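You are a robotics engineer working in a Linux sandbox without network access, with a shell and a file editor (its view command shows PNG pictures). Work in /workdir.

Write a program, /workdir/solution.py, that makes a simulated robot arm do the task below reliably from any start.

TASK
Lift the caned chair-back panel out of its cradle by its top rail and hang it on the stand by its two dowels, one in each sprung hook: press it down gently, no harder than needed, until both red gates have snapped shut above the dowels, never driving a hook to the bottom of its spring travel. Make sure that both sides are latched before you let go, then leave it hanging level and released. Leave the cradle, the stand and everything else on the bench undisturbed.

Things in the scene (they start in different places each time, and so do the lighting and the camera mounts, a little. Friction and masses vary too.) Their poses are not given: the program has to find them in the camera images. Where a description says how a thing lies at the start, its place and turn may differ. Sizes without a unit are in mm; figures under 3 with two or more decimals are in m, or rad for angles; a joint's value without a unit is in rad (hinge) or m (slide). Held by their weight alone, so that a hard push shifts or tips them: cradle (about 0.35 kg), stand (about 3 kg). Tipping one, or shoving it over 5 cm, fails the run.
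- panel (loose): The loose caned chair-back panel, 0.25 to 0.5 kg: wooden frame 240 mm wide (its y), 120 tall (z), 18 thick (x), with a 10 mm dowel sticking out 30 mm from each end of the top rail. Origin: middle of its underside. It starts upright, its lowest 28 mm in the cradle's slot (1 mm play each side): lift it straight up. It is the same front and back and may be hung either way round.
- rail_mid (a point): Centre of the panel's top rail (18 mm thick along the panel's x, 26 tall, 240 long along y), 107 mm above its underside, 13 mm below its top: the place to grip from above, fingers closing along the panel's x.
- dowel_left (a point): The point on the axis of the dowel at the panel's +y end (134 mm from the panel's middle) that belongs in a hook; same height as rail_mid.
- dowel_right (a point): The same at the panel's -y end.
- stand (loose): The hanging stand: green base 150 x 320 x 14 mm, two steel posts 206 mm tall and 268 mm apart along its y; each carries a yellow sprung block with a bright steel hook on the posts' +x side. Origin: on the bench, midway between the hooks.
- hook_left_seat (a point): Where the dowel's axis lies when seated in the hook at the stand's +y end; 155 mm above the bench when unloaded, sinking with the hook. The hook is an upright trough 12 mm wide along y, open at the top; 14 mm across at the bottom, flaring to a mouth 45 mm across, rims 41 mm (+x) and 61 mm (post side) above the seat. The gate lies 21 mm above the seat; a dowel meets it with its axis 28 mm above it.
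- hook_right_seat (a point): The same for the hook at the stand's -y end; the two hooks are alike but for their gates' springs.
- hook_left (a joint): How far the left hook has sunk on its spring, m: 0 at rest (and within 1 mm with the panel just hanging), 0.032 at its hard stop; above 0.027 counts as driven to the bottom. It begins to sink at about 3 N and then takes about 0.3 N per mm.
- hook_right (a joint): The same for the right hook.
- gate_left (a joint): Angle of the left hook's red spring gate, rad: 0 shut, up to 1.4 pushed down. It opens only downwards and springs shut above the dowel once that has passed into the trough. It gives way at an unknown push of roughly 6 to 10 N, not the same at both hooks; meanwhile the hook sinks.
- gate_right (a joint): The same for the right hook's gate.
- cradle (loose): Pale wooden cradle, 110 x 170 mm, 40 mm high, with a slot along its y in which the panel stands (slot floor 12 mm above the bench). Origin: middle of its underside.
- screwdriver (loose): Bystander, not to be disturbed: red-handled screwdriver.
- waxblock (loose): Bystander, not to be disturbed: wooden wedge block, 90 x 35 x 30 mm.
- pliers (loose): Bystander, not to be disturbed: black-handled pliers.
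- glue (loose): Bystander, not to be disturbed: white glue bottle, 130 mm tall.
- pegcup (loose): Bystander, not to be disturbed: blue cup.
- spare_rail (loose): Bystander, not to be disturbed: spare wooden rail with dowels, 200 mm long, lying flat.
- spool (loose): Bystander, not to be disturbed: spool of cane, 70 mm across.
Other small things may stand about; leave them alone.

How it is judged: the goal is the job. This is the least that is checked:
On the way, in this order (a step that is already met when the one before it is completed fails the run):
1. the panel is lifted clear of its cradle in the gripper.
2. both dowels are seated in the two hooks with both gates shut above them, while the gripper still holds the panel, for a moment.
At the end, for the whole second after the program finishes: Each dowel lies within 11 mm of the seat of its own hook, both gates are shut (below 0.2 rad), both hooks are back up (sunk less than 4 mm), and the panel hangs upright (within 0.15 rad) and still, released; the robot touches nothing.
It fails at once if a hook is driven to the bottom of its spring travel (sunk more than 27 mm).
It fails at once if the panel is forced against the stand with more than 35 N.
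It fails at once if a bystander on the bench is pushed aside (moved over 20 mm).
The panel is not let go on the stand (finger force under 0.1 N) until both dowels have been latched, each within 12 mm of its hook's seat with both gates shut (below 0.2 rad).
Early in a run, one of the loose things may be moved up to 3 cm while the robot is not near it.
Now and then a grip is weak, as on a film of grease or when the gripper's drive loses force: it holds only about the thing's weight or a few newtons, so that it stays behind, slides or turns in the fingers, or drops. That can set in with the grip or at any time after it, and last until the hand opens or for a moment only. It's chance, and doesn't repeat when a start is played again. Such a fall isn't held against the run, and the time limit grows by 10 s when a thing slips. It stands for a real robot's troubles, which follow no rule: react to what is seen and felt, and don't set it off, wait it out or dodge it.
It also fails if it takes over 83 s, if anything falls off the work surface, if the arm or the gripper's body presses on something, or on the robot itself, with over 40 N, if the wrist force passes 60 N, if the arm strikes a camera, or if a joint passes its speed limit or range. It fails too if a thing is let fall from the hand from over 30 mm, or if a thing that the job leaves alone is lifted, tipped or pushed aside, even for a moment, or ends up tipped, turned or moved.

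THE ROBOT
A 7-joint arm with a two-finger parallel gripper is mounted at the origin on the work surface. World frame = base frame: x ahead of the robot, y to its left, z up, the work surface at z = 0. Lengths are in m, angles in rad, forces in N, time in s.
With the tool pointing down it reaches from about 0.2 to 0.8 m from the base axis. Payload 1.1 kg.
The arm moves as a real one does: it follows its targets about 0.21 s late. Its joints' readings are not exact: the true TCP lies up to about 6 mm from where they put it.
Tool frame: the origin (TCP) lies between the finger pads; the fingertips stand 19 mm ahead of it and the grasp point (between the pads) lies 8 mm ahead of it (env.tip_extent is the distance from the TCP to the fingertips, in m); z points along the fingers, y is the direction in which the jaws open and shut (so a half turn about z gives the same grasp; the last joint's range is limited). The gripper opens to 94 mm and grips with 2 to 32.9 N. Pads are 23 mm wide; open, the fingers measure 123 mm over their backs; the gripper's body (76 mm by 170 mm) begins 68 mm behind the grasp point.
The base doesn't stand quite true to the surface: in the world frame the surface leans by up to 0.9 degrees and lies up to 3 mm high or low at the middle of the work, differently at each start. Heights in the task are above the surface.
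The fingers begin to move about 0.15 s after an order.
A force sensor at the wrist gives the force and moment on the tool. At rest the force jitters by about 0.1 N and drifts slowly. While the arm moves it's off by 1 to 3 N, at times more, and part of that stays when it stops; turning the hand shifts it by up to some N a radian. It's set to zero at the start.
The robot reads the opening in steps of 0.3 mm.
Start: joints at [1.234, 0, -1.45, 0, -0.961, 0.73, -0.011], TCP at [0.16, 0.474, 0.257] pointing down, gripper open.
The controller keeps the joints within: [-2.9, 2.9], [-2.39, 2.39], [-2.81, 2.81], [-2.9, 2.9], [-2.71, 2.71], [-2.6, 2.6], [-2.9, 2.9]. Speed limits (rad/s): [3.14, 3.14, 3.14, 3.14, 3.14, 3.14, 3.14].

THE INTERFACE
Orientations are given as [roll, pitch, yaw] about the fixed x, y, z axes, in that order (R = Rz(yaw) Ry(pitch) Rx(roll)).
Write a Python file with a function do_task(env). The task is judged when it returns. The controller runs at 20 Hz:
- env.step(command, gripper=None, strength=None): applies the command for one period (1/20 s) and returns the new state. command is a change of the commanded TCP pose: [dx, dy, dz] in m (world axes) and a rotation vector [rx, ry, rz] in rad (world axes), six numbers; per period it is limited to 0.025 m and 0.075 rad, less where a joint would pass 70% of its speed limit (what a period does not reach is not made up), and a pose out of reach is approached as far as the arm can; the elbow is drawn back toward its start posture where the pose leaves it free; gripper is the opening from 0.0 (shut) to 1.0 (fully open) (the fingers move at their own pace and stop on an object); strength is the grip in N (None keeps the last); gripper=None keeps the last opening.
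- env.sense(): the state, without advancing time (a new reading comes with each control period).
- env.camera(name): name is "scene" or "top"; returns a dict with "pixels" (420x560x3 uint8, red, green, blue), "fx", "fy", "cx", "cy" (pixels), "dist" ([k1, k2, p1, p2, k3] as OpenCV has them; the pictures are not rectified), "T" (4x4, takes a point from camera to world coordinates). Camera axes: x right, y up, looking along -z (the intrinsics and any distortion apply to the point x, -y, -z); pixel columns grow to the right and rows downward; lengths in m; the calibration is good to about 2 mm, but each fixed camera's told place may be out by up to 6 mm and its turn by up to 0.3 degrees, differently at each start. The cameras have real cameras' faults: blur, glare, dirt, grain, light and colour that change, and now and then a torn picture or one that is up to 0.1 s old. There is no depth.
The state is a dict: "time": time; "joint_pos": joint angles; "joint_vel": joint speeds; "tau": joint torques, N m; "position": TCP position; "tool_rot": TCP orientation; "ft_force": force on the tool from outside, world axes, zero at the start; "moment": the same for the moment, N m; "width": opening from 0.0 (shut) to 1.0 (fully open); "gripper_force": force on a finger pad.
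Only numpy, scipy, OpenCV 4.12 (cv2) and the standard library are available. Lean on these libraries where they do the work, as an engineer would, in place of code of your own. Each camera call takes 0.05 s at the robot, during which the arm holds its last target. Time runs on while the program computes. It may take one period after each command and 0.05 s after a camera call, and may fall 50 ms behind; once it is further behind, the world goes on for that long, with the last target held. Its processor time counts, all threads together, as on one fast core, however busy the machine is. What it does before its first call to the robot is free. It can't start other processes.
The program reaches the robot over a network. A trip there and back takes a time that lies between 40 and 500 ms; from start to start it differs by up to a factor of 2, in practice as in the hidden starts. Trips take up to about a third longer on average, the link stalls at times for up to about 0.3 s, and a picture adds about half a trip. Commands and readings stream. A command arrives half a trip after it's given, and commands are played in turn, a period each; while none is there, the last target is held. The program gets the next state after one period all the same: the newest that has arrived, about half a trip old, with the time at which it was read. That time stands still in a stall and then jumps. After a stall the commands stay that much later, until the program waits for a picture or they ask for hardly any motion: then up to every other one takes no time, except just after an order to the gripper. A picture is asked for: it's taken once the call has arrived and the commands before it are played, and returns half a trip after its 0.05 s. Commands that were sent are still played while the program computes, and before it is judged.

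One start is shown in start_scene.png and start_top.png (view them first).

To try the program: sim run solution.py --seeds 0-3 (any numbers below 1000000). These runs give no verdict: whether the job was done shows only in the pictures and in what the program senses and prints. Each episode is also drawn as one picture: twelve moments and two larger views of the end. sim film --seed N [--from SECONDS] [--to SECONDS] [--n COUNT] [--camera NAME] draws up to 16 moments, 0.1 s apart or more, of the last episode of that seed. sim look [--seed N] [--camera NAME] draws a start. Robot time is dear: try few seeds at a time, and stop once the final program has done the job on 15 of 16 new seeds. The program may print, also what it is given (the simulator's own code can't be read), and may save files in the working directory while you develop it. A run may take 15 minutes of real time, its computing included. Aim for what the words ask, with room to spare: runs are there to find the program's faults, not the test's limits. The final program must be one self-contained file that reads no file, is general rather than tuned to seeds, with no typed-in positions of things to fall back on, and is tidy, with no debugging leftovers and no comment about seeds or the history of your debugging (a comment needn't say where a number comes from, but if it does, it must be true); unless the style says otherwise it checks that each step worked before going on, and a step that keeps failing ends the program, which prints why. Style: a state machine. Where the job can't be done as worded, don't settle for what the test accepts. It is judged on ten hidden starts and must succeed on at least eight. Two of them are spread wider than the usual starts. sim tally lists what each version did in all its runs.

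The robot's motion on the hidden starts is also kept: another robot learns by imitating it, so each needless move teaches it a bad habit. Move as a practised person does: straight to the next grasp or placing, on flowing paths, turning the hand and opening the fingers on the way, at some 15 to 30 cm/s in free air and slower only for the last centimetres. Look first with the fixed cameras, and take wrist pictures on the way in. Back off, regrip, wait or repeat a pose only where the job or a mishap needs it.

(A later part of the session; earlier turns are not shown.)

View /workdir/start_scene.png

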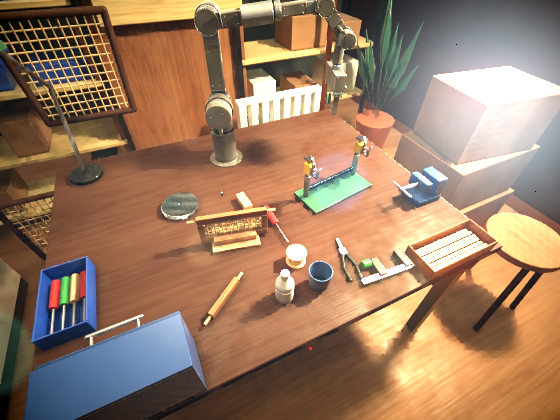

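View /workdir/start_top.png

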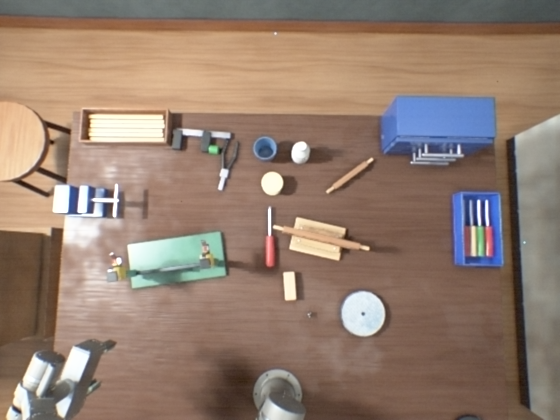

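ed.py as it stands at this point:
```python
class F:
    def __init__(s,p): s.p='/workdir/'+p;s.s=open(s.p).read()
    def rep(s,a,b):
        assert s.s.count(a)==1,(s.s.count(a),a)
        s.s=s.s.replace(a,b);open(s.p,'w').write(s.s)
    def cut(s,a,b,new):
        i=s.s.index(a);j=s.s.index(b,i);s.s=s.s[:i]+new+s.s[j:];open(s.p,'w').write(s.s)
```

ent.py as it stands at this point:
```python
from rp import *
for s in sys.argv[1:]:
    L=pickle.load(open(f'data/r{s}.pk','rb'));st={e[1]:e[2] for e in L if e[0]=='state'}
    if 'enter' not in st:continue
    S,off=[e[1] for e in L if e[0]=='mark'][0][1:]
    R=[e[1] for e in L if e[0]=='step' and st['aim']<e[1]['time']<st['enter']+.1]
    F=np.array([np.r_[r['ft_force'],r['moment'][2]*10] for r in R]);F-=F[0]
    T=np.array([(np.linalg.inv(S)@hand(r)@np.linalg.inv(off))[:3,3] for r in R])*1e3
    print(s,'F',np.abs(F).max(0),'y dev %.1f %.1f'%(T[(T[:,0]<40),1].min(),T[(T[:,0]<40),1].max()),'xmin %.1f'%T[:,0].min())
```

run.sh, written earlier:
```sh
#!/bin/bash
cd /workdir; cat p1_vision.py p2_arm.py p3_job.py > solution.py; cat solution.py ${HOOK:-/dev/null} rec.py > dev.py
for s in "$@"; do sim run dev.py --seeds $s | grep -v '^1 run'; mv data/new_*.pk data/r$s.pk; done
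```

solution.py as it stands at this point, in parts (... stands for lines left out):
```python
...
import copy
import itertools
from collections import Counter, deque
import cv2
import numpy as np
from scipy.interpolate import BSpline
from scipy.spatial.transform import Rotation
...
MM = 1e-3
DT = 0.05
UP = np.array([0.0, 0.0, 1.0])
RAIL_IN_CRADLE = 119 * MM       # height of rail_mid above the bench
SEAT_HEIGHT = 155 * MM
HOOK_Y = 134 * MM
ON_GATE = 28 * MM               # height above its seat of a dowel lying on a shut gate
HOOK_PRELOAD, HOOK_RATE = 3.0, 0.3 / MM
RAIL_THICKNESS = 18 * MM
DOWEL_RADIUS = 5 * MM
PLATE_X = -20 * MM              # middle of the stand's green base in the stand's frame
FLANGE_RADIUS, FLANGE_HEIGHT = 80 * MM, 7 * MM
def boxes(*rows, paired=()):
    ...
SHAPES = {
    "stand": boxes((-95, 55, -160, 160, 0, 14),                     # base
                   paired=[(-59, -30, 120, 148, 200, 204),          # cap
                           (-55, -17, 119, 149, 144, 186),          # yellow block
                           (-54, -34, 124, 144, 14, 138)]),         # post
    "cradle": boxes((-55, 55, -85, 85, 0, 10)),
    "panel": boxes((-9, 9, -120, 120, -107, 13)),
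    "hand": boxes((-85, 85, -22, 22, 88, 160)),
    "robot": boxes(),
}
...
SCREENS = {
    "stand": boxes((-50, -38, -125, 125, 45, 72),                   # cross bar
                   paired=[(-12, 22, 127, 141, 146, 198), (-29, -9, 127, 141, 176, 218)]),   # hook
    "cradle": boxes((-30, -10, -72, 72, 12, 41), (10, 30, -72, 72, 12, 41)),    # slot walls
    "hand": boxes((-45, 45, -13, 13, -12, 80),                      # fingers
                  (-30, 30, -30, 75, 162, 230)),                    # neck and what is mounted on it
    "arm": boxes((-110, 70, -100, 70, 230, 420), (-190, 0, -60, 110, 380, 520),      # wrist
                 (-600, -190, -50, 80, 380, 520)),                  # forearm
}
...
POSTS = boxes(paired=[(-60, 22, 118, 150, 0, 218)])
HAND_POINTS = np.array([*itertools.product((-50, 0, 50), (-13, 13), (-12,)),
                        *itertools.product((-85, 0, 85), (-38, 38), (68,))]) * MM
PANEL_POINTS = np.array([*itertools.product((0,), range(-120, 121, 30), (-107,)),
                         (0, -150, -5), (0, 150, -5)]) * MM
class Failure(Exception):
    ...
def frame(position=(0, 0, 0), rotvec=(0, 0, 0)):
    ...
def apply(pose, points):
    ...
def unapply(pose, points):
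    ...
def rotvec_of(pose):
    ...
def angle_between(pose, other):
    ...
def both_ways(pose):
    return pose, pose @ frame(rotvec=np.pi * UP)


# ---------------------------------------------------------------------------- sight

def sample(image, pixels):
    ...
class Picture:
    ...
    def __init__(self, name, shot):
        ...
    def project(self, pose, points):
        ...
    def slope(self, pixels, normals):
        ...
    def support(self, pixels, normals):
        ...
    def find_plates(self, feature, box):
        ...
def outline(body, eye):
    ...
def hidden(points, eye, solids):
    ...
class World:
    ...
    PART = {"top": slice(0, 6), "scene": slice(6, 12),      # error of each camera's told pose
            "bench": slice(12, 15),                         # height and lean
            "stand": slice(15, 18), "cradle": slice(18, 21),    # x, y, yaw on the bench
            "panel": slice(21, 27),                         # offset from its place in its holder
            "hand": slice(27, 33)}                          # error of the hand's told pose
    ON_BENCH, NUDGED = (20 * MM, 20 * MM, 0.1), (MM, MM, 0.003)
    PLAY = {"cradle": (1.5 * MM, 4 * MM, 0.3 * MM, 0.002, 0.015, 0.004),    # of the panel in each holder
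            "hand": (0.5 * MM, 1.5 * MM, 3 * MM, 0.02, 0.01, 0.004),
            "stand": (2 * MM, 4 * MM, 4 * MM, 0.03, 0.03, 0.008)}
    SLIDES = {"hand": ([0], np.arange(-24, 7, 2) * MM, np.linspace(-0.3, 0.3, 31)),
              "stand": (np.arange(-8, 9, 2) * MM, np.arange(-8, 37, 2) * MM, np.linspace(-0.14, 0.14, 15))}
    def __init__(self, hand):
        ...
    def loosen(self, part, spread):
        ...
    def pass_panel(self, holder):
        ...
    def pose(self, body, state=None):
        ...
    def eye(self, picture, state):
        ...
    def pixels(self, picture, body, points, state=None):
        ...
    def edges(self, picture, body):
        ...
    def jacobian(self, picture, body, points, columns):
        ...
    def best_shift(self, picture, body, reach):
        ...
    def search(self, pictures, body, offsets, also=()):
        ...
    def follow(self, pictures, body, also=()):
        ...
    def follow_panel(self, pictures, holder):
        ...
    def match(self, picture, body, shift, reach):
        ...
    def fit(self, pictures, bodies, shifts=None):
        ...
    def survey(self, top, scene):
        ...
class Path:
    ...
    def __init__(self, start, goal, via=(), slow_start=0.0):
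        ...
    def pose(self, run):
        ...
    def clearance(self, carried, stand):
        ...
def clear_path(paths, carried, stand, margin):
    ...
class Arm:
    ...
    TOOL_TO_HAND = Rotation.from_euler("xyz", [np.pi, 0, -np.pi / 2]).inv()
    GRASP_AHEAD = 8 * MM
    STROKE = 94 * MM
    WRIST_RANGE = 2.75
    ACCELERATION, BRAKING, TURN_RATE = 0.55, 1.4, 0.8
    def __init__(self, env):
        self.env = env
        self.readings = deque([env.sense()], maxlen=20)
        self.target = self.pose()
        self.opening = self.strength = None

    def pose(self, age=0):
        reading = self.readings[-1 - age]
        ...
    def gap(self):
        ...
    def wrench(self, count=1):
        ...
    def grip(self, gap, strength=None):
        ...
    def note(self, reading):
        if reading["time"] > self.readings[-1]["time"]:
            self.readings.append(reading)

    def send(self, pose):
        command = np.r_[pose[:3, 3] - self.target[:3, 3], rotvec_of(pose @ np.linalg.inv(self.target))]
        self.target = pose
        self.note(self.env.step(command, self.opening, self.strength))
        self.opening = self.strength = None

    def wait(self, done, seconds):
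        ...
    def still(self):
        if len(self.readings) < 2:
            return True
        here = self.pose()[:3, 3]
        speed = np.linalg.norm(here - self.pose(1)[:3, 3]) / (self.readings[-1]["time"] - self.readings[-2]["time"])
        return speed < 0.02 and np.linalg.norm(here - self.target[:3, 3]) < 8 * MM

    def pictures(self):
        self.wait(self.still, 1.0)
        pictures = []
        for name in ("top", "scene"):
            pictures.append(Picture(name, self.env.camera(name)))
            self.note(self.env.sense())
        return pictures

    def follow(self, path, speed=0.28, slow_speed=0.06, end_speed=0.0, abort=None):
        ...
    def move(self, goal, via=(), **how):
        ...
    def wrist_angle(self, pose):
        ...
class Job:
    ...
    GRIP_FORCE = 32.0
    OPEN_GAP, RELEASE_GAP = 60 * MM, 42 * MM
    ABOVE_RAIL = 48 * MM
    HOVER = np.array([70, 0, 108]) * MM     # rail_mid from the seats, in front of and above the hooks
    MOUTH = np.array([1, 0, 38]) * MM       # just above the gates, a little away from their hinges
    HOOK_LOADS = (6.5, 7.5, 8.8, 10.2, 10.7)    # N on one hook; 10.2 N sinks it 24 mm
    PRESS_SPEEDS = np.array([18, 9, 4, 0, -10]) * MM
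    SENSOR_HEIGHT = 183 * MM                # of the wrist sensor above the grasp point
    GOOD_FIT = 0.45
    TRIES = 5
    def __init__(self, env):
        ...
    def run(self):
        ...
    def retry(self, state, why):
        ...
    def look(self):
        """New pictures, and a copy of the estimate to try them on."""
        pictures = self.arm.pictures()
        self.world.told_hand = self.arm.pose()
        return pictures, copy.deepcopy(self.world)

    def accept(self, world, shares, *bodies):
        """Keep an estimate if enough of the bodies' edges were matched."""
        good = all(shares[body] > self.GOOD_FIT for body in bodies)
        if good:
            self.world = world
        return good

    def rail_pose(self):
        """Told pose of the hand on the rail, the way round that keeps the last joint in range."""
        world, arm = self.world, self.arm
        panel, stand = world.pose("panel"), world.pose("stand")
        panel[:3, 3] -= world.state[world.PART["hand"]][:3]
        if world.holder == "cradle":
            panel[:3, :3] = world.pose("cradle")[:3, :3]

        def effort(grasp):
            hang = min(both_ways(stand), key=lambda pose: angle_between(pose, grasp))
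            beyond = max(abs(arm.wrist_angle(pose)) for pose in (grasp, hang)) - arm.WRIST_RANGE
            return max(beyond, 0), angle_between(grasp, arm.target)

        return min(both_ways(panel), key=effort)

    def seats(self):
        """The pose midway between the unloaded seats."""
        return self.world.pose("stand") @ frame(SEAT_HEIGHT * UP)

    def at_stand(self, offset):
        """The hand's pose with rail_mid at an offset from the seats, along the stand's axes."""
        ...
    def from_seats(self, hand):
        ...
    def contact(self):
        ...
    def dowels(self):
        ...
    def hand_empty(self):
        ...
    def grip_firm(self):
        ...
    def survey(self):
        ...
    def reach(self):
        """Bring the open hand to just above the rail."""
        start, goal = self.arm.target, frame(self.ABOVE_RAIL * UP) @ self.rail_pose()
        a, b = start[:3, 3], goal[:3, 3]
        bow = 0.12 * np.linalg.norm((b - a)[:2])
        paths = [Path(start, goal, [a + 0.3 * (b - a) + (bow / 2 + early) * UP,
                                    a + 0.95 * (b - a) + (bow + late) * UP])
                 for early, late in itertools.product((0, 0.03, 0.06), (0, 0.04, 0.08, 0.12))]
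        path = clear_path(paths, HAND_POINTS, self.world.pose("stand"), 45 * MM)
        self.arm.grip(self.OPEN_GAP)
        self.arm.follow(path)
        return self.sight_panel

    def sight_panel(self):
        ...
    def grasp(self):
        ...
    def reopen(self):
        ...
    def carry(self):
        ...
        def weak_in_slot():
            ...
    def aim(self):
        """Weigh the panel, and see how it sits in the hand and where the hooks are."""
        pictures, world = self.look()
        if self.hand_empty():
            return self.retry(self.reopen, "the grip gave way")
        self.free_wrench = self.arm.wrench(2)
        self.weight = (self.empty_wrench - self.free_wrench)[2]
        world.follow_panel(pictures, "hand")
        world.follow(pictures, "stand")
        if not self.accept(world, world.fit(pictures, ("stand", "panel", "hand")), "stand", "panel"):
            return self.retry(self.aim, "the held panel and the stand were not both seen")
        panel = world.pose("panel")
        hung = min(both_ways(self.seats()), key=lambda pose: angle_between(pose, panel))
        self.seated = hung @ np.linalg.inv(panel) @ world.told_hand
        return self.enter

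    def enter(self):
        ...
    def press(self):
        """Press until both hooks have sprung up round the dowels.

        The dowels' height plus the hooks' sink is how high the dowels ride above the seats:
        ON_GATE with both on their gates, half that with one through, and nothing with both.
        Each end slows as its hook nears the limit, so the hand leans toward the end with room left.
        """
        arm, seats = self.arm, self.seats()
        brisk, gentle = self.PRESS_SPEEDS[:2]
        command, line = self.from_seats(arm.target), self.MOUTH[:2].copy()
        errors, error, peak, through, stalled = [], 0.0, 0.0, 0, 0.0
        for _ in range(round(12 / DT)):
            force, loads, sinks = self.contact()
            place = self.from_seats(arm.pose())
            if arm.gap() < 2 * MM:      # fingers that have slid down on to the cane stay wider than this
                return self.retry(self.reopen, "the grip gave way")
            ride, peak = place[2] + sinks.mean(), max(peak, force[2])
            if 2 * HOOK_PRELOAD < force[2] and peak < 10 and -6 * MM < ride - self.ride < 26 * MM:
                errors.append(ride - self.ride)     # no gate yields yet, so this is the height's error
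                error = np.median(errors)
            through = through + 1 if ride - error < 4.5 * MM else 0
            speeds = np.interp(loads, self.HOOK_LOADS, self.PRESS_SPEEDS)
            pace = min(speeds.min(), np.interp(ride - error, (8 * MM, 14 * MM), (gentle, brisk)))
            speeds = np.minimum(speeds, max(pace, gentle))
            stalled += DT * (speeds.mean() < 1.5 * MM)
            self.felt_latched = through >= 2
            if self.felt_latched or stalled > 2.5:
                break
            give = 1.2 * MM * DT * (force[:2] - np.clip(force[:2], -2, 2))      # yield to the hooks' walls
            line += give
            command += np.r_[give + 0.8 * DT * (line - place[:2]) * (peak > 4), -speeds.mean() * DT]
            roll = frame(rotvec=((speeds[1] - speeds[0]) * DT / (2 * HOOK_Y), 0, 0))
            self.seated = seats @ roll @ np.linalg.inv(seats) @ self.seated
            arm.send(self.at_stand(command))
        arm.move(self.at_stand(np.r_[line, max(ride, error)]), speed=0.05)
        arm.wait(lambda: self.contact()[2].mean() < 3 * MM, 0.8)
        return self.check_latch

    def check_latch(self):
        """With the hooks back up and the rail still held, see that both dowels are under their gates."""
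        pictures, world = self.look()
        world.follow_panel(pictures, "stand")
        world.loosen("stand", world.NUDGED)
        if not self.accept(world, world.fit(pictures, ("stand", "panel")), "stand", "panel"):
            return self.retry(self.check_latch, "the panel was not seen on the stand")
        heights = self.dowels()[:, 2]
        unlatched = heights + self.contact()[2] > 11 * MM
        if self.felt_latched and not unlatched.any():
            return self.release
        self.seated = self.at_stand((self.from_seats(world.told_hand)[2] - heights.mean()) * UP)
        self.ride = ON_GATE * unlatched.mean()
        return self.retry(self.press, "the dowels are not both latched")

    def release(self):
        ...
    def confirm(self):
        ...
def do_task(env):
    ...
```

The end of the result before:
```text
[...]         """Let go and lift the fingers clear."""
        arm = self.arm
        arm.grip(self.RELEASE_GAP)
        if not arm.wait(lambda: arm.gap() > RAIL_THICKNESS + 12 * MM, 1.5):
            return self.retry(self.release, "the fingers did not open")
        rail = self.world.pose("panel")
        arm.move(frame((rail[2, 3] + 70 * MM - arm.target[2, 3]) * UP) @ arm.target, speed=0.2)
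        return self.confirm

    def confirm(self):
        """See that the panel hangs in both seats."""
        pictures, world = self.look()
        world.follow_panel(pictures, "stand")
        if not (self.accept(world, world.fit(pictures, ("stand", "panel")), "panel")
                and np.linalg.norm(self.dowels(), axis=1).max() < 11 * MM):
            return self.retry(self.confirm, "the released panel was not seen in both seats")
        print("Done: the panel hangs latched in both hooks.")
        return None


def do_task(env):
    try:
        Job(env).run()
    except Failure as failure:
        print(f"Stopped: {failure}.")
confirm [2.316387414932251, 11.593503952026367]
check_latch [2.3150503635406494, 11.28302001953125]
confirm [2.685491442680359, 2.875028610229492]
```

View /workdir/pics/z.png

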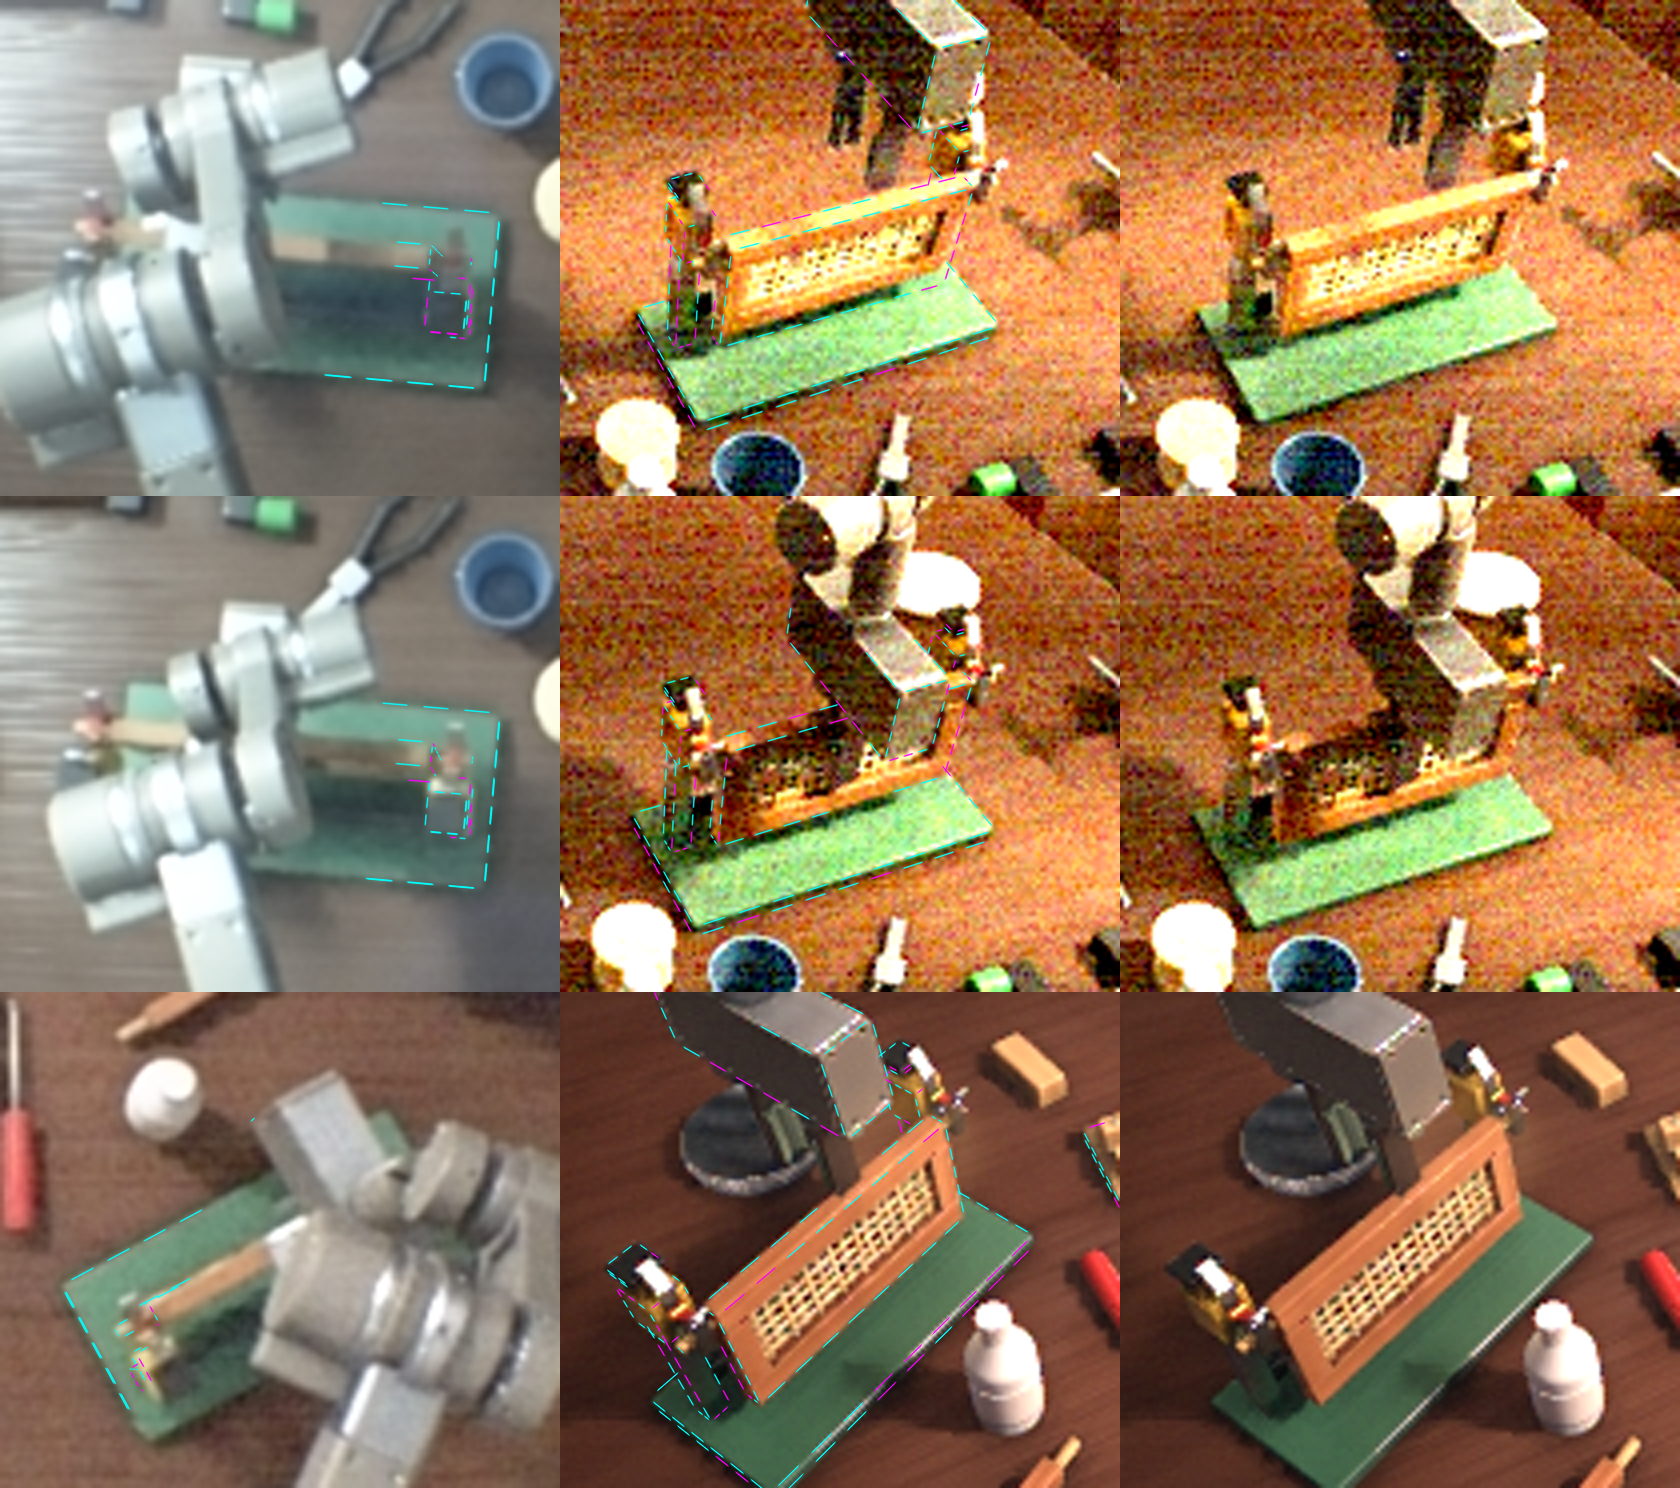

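```bash
cd /workdir; python3 - <<'E'
from ed import F
j=F('p3_job.py');a=F('p2_arm.py');v=F('p1_vision.py')
v.rep("pose @ frame(rotvec=np.pi * UP)\n",'''pose @ frame(rotvec=np.pi * UP)


def nearest_way(pose, other):
    return min(both_ways(pose), key=lambda way: angle_between(way, other))
''')
j.cut("    def rail_pose","    def seats",'''    def rail_pose(self):
        """Told pose of the hand on the rail."""
        world = self.world
        pose = world.pose("panel")
        pose[:3, 3] -= world.state[world.PART["hand"]][:3]
        if world.holder == "cradle":
            pose[:3, :3] = world.pose("cradle")[:3, :3]
        return nearest_way(pose, self.arm.target)

    def grasp_effort(self, grasp):
        """How far the last joint would pass its range, there or at the stand, and then the turn needed."""
        hang = nearest_way(self.seats(), grasp)
        beyond = max(abs(self.arm.wrist_angle(pose)) for pose in (grasp, hang)) - self.arm.WRIST_RANGE
        return max(beyond, 0), angle_between(grasp, self.arm.target)

''')
j.rep("        start, goal = self.arm.target, frame(self.ABOVE_RAIL * UP) @ self.rail_pose()\n","        start = self.arm.target\n        goal = frame(self.ABOVE_RAIL * UP) @ min(both_ways(self.rail_pose()), key=self.grasp_effort)\n")
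j.rep("        hung = min(both_ways(self.seats()), key=lambda pose: angle_between(pose, panel))\n        self.seated = hung @","        self.seated = nearest_way(self.seats(), panel) @")
j.rep("self.contact()[2] > 11 * MM","self.contact()[2] > ON_GATE / 2")
j.rep("if ride - error < 4.5 * MM else 0","if ride - error < 4.5 * MM and loads.min() > HOOK_PRELOAD / 2 else 0")
j.rep("            force, loads, sinks = self.contact()\n","            arm.wait(lambda: arm.unanswered < 2, 0.5)       # no pressing blind while the link stalls\n            force, loads, sinks = self.contact()\n")
j.rep("        pictures = self.arm.pictures()\n","        pictures = self.arm.pictures()\n        self.arm.drop_shortfall()\n")
a.rep("        self.opening = self.strength = None\n\n    def pose","        self.opening = self.strength = None\n        self.unanswered = 0     # commands sent since the last new reading\n\n    def pose")
a.rep("            self.readings.append(reading)\n","            self.readings.append(reading)\n            self.unanswered = 0\n")
a.rep("        self.target = pose\n","        self.target = pose\n        self.unanswered += 1\n")
a.rep("    def pictures(",'''    def drop_shortfall(self):
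        """At rest, give up any part of the target that the arm could not reach."""
        pose = self.pose()
        if np.linalg.norm((pose - self.target)[:3, 3]) > 12 * MM or angle_between(pose, self.target) > 0.05:
            self.target = pose

    def pictures(''')
a.rep('''        speed = np.linalg.norm(here - self.pose(1)[:3, 3]) / (self.readings[-1]["time"] - self.readings[-2]["time"])
''','''        elapsed = self.readings[-1]["time"] - self.readings[-2]["time"]
        speed = np.linalg.norm(here - self.pose(1)[:3, 3]) / elapsed
''')
E
cat p1_vision.py p2_arm.py p3_job.py > solution.py; cat > plan.py <<'E'
from solution import *
import pickle
s0=pickle.load(open('data/s0.pkl','rb'))['s0'];rng=np.random.default_rng(0);R=[]
class E:
    def __init__(s):s.s=copy.deepcopy(s0);s.s.update(width=18/94,gripper_force=32);s.P=[]
    def sense(s):return copy.deepcopy(s.s)
    def step(s,c,g,f):
        t=s.s;az=lambda:np.arctan2(*t['position'][1::-1]);a=az();t['position']+=c[:3];t['time']+=.05
        t['tool_rot']=(Rotation.from_rotvec(c[3:])*Rotation.from_euler('xyz',t['tool_rot'])).as_euler('xyz');d=az()-a-c[5];t['joint_pos'][6]+=d
        s.P.append(np.r_[t['position'],t['joint_pos'][6],d*20,np.linalg.norm(c[3:])]);return s.sense()
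while len(R)<150:
    sg=rng.choice([-1,1]);st=[rng.uniform(.38,.66),sg*rng.uniform(.1,.4),rng.uniform(-.65,.65)];cr=[rng.uniform(.35,.63),-sg*rng.uniform(.08,.38),rng.uniform(-.5,.5)]
    if abs(st[1]-cr[1])<.33 or np.hypot(*st[:2])>.7:continue
    e=E();j=Job(e);w=j.world=World(j.arm.pose());w.state[15:21]=st+cr;j.empty_wrench=np.zeros(6)
    f=j.arm.follow;ps=[];j.arm.follow=lambda p,**k:(ps.append(p),f(p,**k))[1]
    j.reach();j.grasp();j.carry();P=np.array(e.P)
    R.append([np.hypot(P[:,0],P[:,1]).max(),P[:,2].max(),abs(P[:,3]).max(),abs(P[:,4]).max(),P[:,5].max(),ps[0].clearance(HAND_POINTS,w.pose('stand')),ps[-1].clearance(PANEL_POINTS,w.pose('stand')),np.linalg.norm(ps[0].turn),np.linalg.norm(ps[-1].turn)])
np.set_printoptions(precision=3,suppress=True);print('radius z q7 q7speed rotstep clr_reach clr_carry turn turn');print(np.percentile(R,[0,5,50,95,100],axis=0))
E
python3 plan.py; bash run.sh 100 101 102 103 104 105| grep -v 'printed\|drawn'; python3 ent.py 100 101 102 103 104 105
```

```text
seed 100: ran (19.32 s, 0.67 s of it while the program computed)
  peaks (forces smoothed over 0.04 s; joint_speed as a share of its limit): {'wrist_N': 8.24, 'joint_speed': 0.29}
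     0.4 survey st 0.69 cr 0.82 pa 0.82 ro 1.00 
     5.0 sight_panel st 0.61 cr 0.62 pa 0.73 ha 0.83 moved [10.3 19.1  0.7  0.1  0.1  0.9] panel [ 0.  -0.  -0.  -0.1  2.5  0.2] hand [-0.7 -0.9  0. ]
     10.5 aim st 0.69 pa 0.68 ha 0.70 moved [0.  0.3 0.  0.2 0.2 0.5] panel [-0.2  0.3  3.5 15.  -1.6  0.1] hand [ 0.2 -2.1 -0.9] W 4.2
     15.3 press  minz -4.1 F [-2.3 -0.5]..[ 3.1  1.6 12.5] loads [6.3 6.6]
     15.8 check_latch st 0.67 pa 0.77 dowels [-1.9  0.6  7.3 -2.6  0.9 -4.6] loads [3.9 0.2]
    Done: the panel hangs latched in both hooks.
     17.9 confirm st 0.71 pa 0.76 dowels [-1.3  0.8  1.8 -0.   0.8  4.6] loads [2. 2.]
seed 101: ran (18.64 s, 0.68 s of it while the program computed)
  peaks (forces smoothed over 0.04 s; joint_speed as a share of its limit): {'wrist_N': 11.34, 'joint_speed': 0.34}
     0.4 survey st 0.77 cr 0.81 pa 0.66 ro 1.00 
     3.2 sight_panel st 0.79 cr 0.74 pa 0.63 ha 0.70 moved [ 0.8  0.1 -0.9  0.2  0.4  0.6] panel [ 0.2 -0.1 -0.1 -0.1 13.3  0.1] hand [-1.4 -1.1 -0.3]
     8.8 aim st 0.83 pa 0.81 ha 0.81 moved [-23.9   1.5   2.4   0.2  -0.1  -0.2] panel [ 0.   0.8 -1.4 12.4  2.7 -1.1] hand [-3.2  1.6 -0.6] W 2.7
     14.8 press  minz -6.0 F [-2.5 -1.6]..[ 1.2  2.1 13.8] loads [7.4 7.4]
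     15.3 check_latch st 0.78 pa 0.96 dowels [ 0.   0.7 -1.7  0.4  0.8  0.8] loads [ 3.5 -0.2]
    Done: the panel hangs latched in both hooks.
     17.2 confirm st 0.79 pa 0.93 dowels [-0.3  0.4 -1.6  0.8  0.4 -0.2] loads [1.6 1.1]
seed 102: ran (19.33 s, 0.6 s of it while the program computed)
  peaks (forces smoothed over 0.04 s; joint_speed as a share of its limit): {'wrist_N': 9.71, 'joint_speed': 0.29}
     0.4 survey st 0.77 cr 0.85 pa 0.80 ro 1.00 
     4.7 sight_panel st 0.77 cr 0.62 pa 0.84 ha 0.79 moved [-22.6  -3.   -2.    0.3   0.    1.2] panel [ 0.3 -0.5 -0.  -0.  13.   0.7] hand [-0.7 -0.5  0.4]
     10.1 aim st 0.74 pa 0.76 ha 0.84 moved [ 0.2 -0.   0.4  0.1 -0.  -0.2] panel [-0.  -1.  -0.9  4.3  6.4  1.1] hand [-1.6 -1.4  1.3] W 2.9
     15.1 press  minz -8.0 F [-2.  -0.9]..[ 0.5  1.6 12.3] loads [6.9 6.8]
     15.8 check_latch st 0.77 pa 0.80 dowels [-0.9  3.2  3.2 -0.4  3.2  3.9] loads [ 0.2 -0.2]
    Done: the panel hangs latched in both hooks.
     17.9 confirm st 0.78 pa 0.79 dowels [-0.5  1.7  1.  -0.   1.7 -1.4] loads [1.4 1.2]
seed 103: ran (18.73 s, 0.65 s of it while the program computed)
  peaks (forces smoothed over 0.04 s; joint_speed as a share of its limit): {'wrist_N': 7.32, 'joint_speed': 0.36}
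     0.5 survey st 0.73 cr 0.88 pa 0.88 ro 0.99 
     4.2 sight_panel st 0.72 cr 0.89 pa 0.86 ha 0.89 moved [-12.6 -10.7   1.4   0.5   0.7  -1.3] panel [ 0.5  0.6  0.  -0.1 10.  -1. ] hand [-2.5 -2.4  0.6]
     9.8 aim st 0.73 pa 0.89 ha 0.97 moved [ 0.1 -0.5  0.6  0.2 -0.1 -0.2] panel [-0.1 -0.6 -1.1  5.1  5.1  0.9] hand [-4.1  0.6  0.5] W 5.2
     14.5 press  minz -5.9 F [-1.9 -1.7]..[ 1.9  1.8 12.6] loads [6.2 6.8]
     15.1 check_latch st 0.77 pa 0.87 dowels [-0.3  0.8 -0.7  0.   0.8  1.2] loads [ 3.2 -0.1]
    Done: the panel hangs latched in both hooks.
     17.3 confirm st 0.80 pa 0.93 dowels [-0.1  0.5 -0.3 -0.2  0.5 -0.4] loads [2.7 2.3]
seed 104: ran (21.07 s, 0.59 s of it while the program computed)
  peaks (forces smoothed over 0.04 s; joint_speed as a share of its limit): {'wrist_N': 9.22, 'joint_speed': 0.26}
     0.5 survey st 0.73 cr 0.85 pa 0.86 ro 1.00 
     5.4 sight_panel st 0.77 cr 0.75 pa 0.87 ha 0.83 moved [-20.8 -14.3   0.4   0.4  -0.1  -1.3] panel [ 0.2 -1.7  0.   0.1  7.9 -0.1] hand [-0.1  0.5 -0.3]
     11.7 aim st 0.80 pa 0.70 ha 0.94 moved [ 0.6  0.1 -0.6  0.3 -0.1 -0.1] panel [-0.2 -0.6 -0.3 -1.8 -3.2  0.2] hand [-1.8 -0.7 -1.8] W 3.5
     16.7 press  minz -6.2 F [-2.7 -1.3]..[ 1.8  1.2 12.6] loads [6.4 6.8]
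     17.4 check_latch st 0.82 pa 0.82 dowels [-0.9  1.1  0.4  0.4  1.1  1.4] loads [ 3.6 -0.1]
    Done: the panel hangs latched in both hooks.
     19.6 confirm st 0.81 pa 0.90 dowels [-0.3  1.9  1.6  0.8  1.9  1.9] loads [1.6 1.5]
seed 105: ran (21.62 s, 0.59 s of it while the program computed)
  peaks (forces smoothed over 0.04 s; joint_speed as a share of its limit): {'wrist_N': 10.67, 'joint_speed': 0.34}
     0.5 survey st 0.71 cr 0.85 pa 0.87 ro 1.00 
     5.3 sight_panel st 0.75 cr 0.80 pa 0.85 ha 0.90 moved [11.4 23.5  3.4  0.7  0.2 -0.6] panel [ 0.3 -1.1  0.  -0.1 -4.8 -0.3] hand [-1.7  1.2 -0.8]
     12.1 aim st 0.73 pa 0.69 ha 0.79 moved [ 0.2 -0.  -2.2  0.  -0.2 -0.3] panel [ -0.   -1.1  -1.6 -17.5   8.3   2.4] hand [-2.2 -1.9 -0.1] W 2.8
     17.1 press  minz -5.9 F [-3.2 -1.2]..[ 1.8  1.5 13.2] loads [6.  7.3]
     17.9 check_latch st 0.78 pa 0.84 dowels [-1.4  1.4 -0.2 -0.7  1.4 -0. ] loads [ 3.2 -0. ]
    Done: the panel hangs latched in both hooks.
     20.2 confirm st 0.75 pa 0.86 dowels [-0.6  0.5  0.4 -0.   0.5  1.2] loads [1.4 1.1]
100 F [1.5 1.7 1.3 0.1] y dev 1.4 3.2 xmin 4.7
101 F [1.2 1.5 0.9 0.2] y dev 2.8 3.9 xmin 4.5
102 F [1.6 1.4 1.4 0.1] y dev 2.1 3.7 xmin 2.3
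103 F [1.9 1.3 1.3 0.3] y dev -1.3 0.6 xmin 2.1
104 F [1.8 1.1 1.5 0.1] y dev 0.8 1.3 xmin 3.7
105 F [1.  1.2 1.3 0.2] y dev 0.4 0.8 xmin 5.6
Traceback (most recent call last):
  File "/workdir/plan.py", line 16, in <module>
    j.reach();j.grasp();j.carry();P=np.array(e.P)
                        ~~~~~~~^^
  File "/workdir/solution.py", line 726, in carry
    path = clear_path(paths, PANEL_POINTS, stand, 43 * MM)
  File "/workdir/solution.py", line 439, in clear_path
    raise Failure("there is no clear path past the stand")
solution.Failure: there is no clear path past the stand
```

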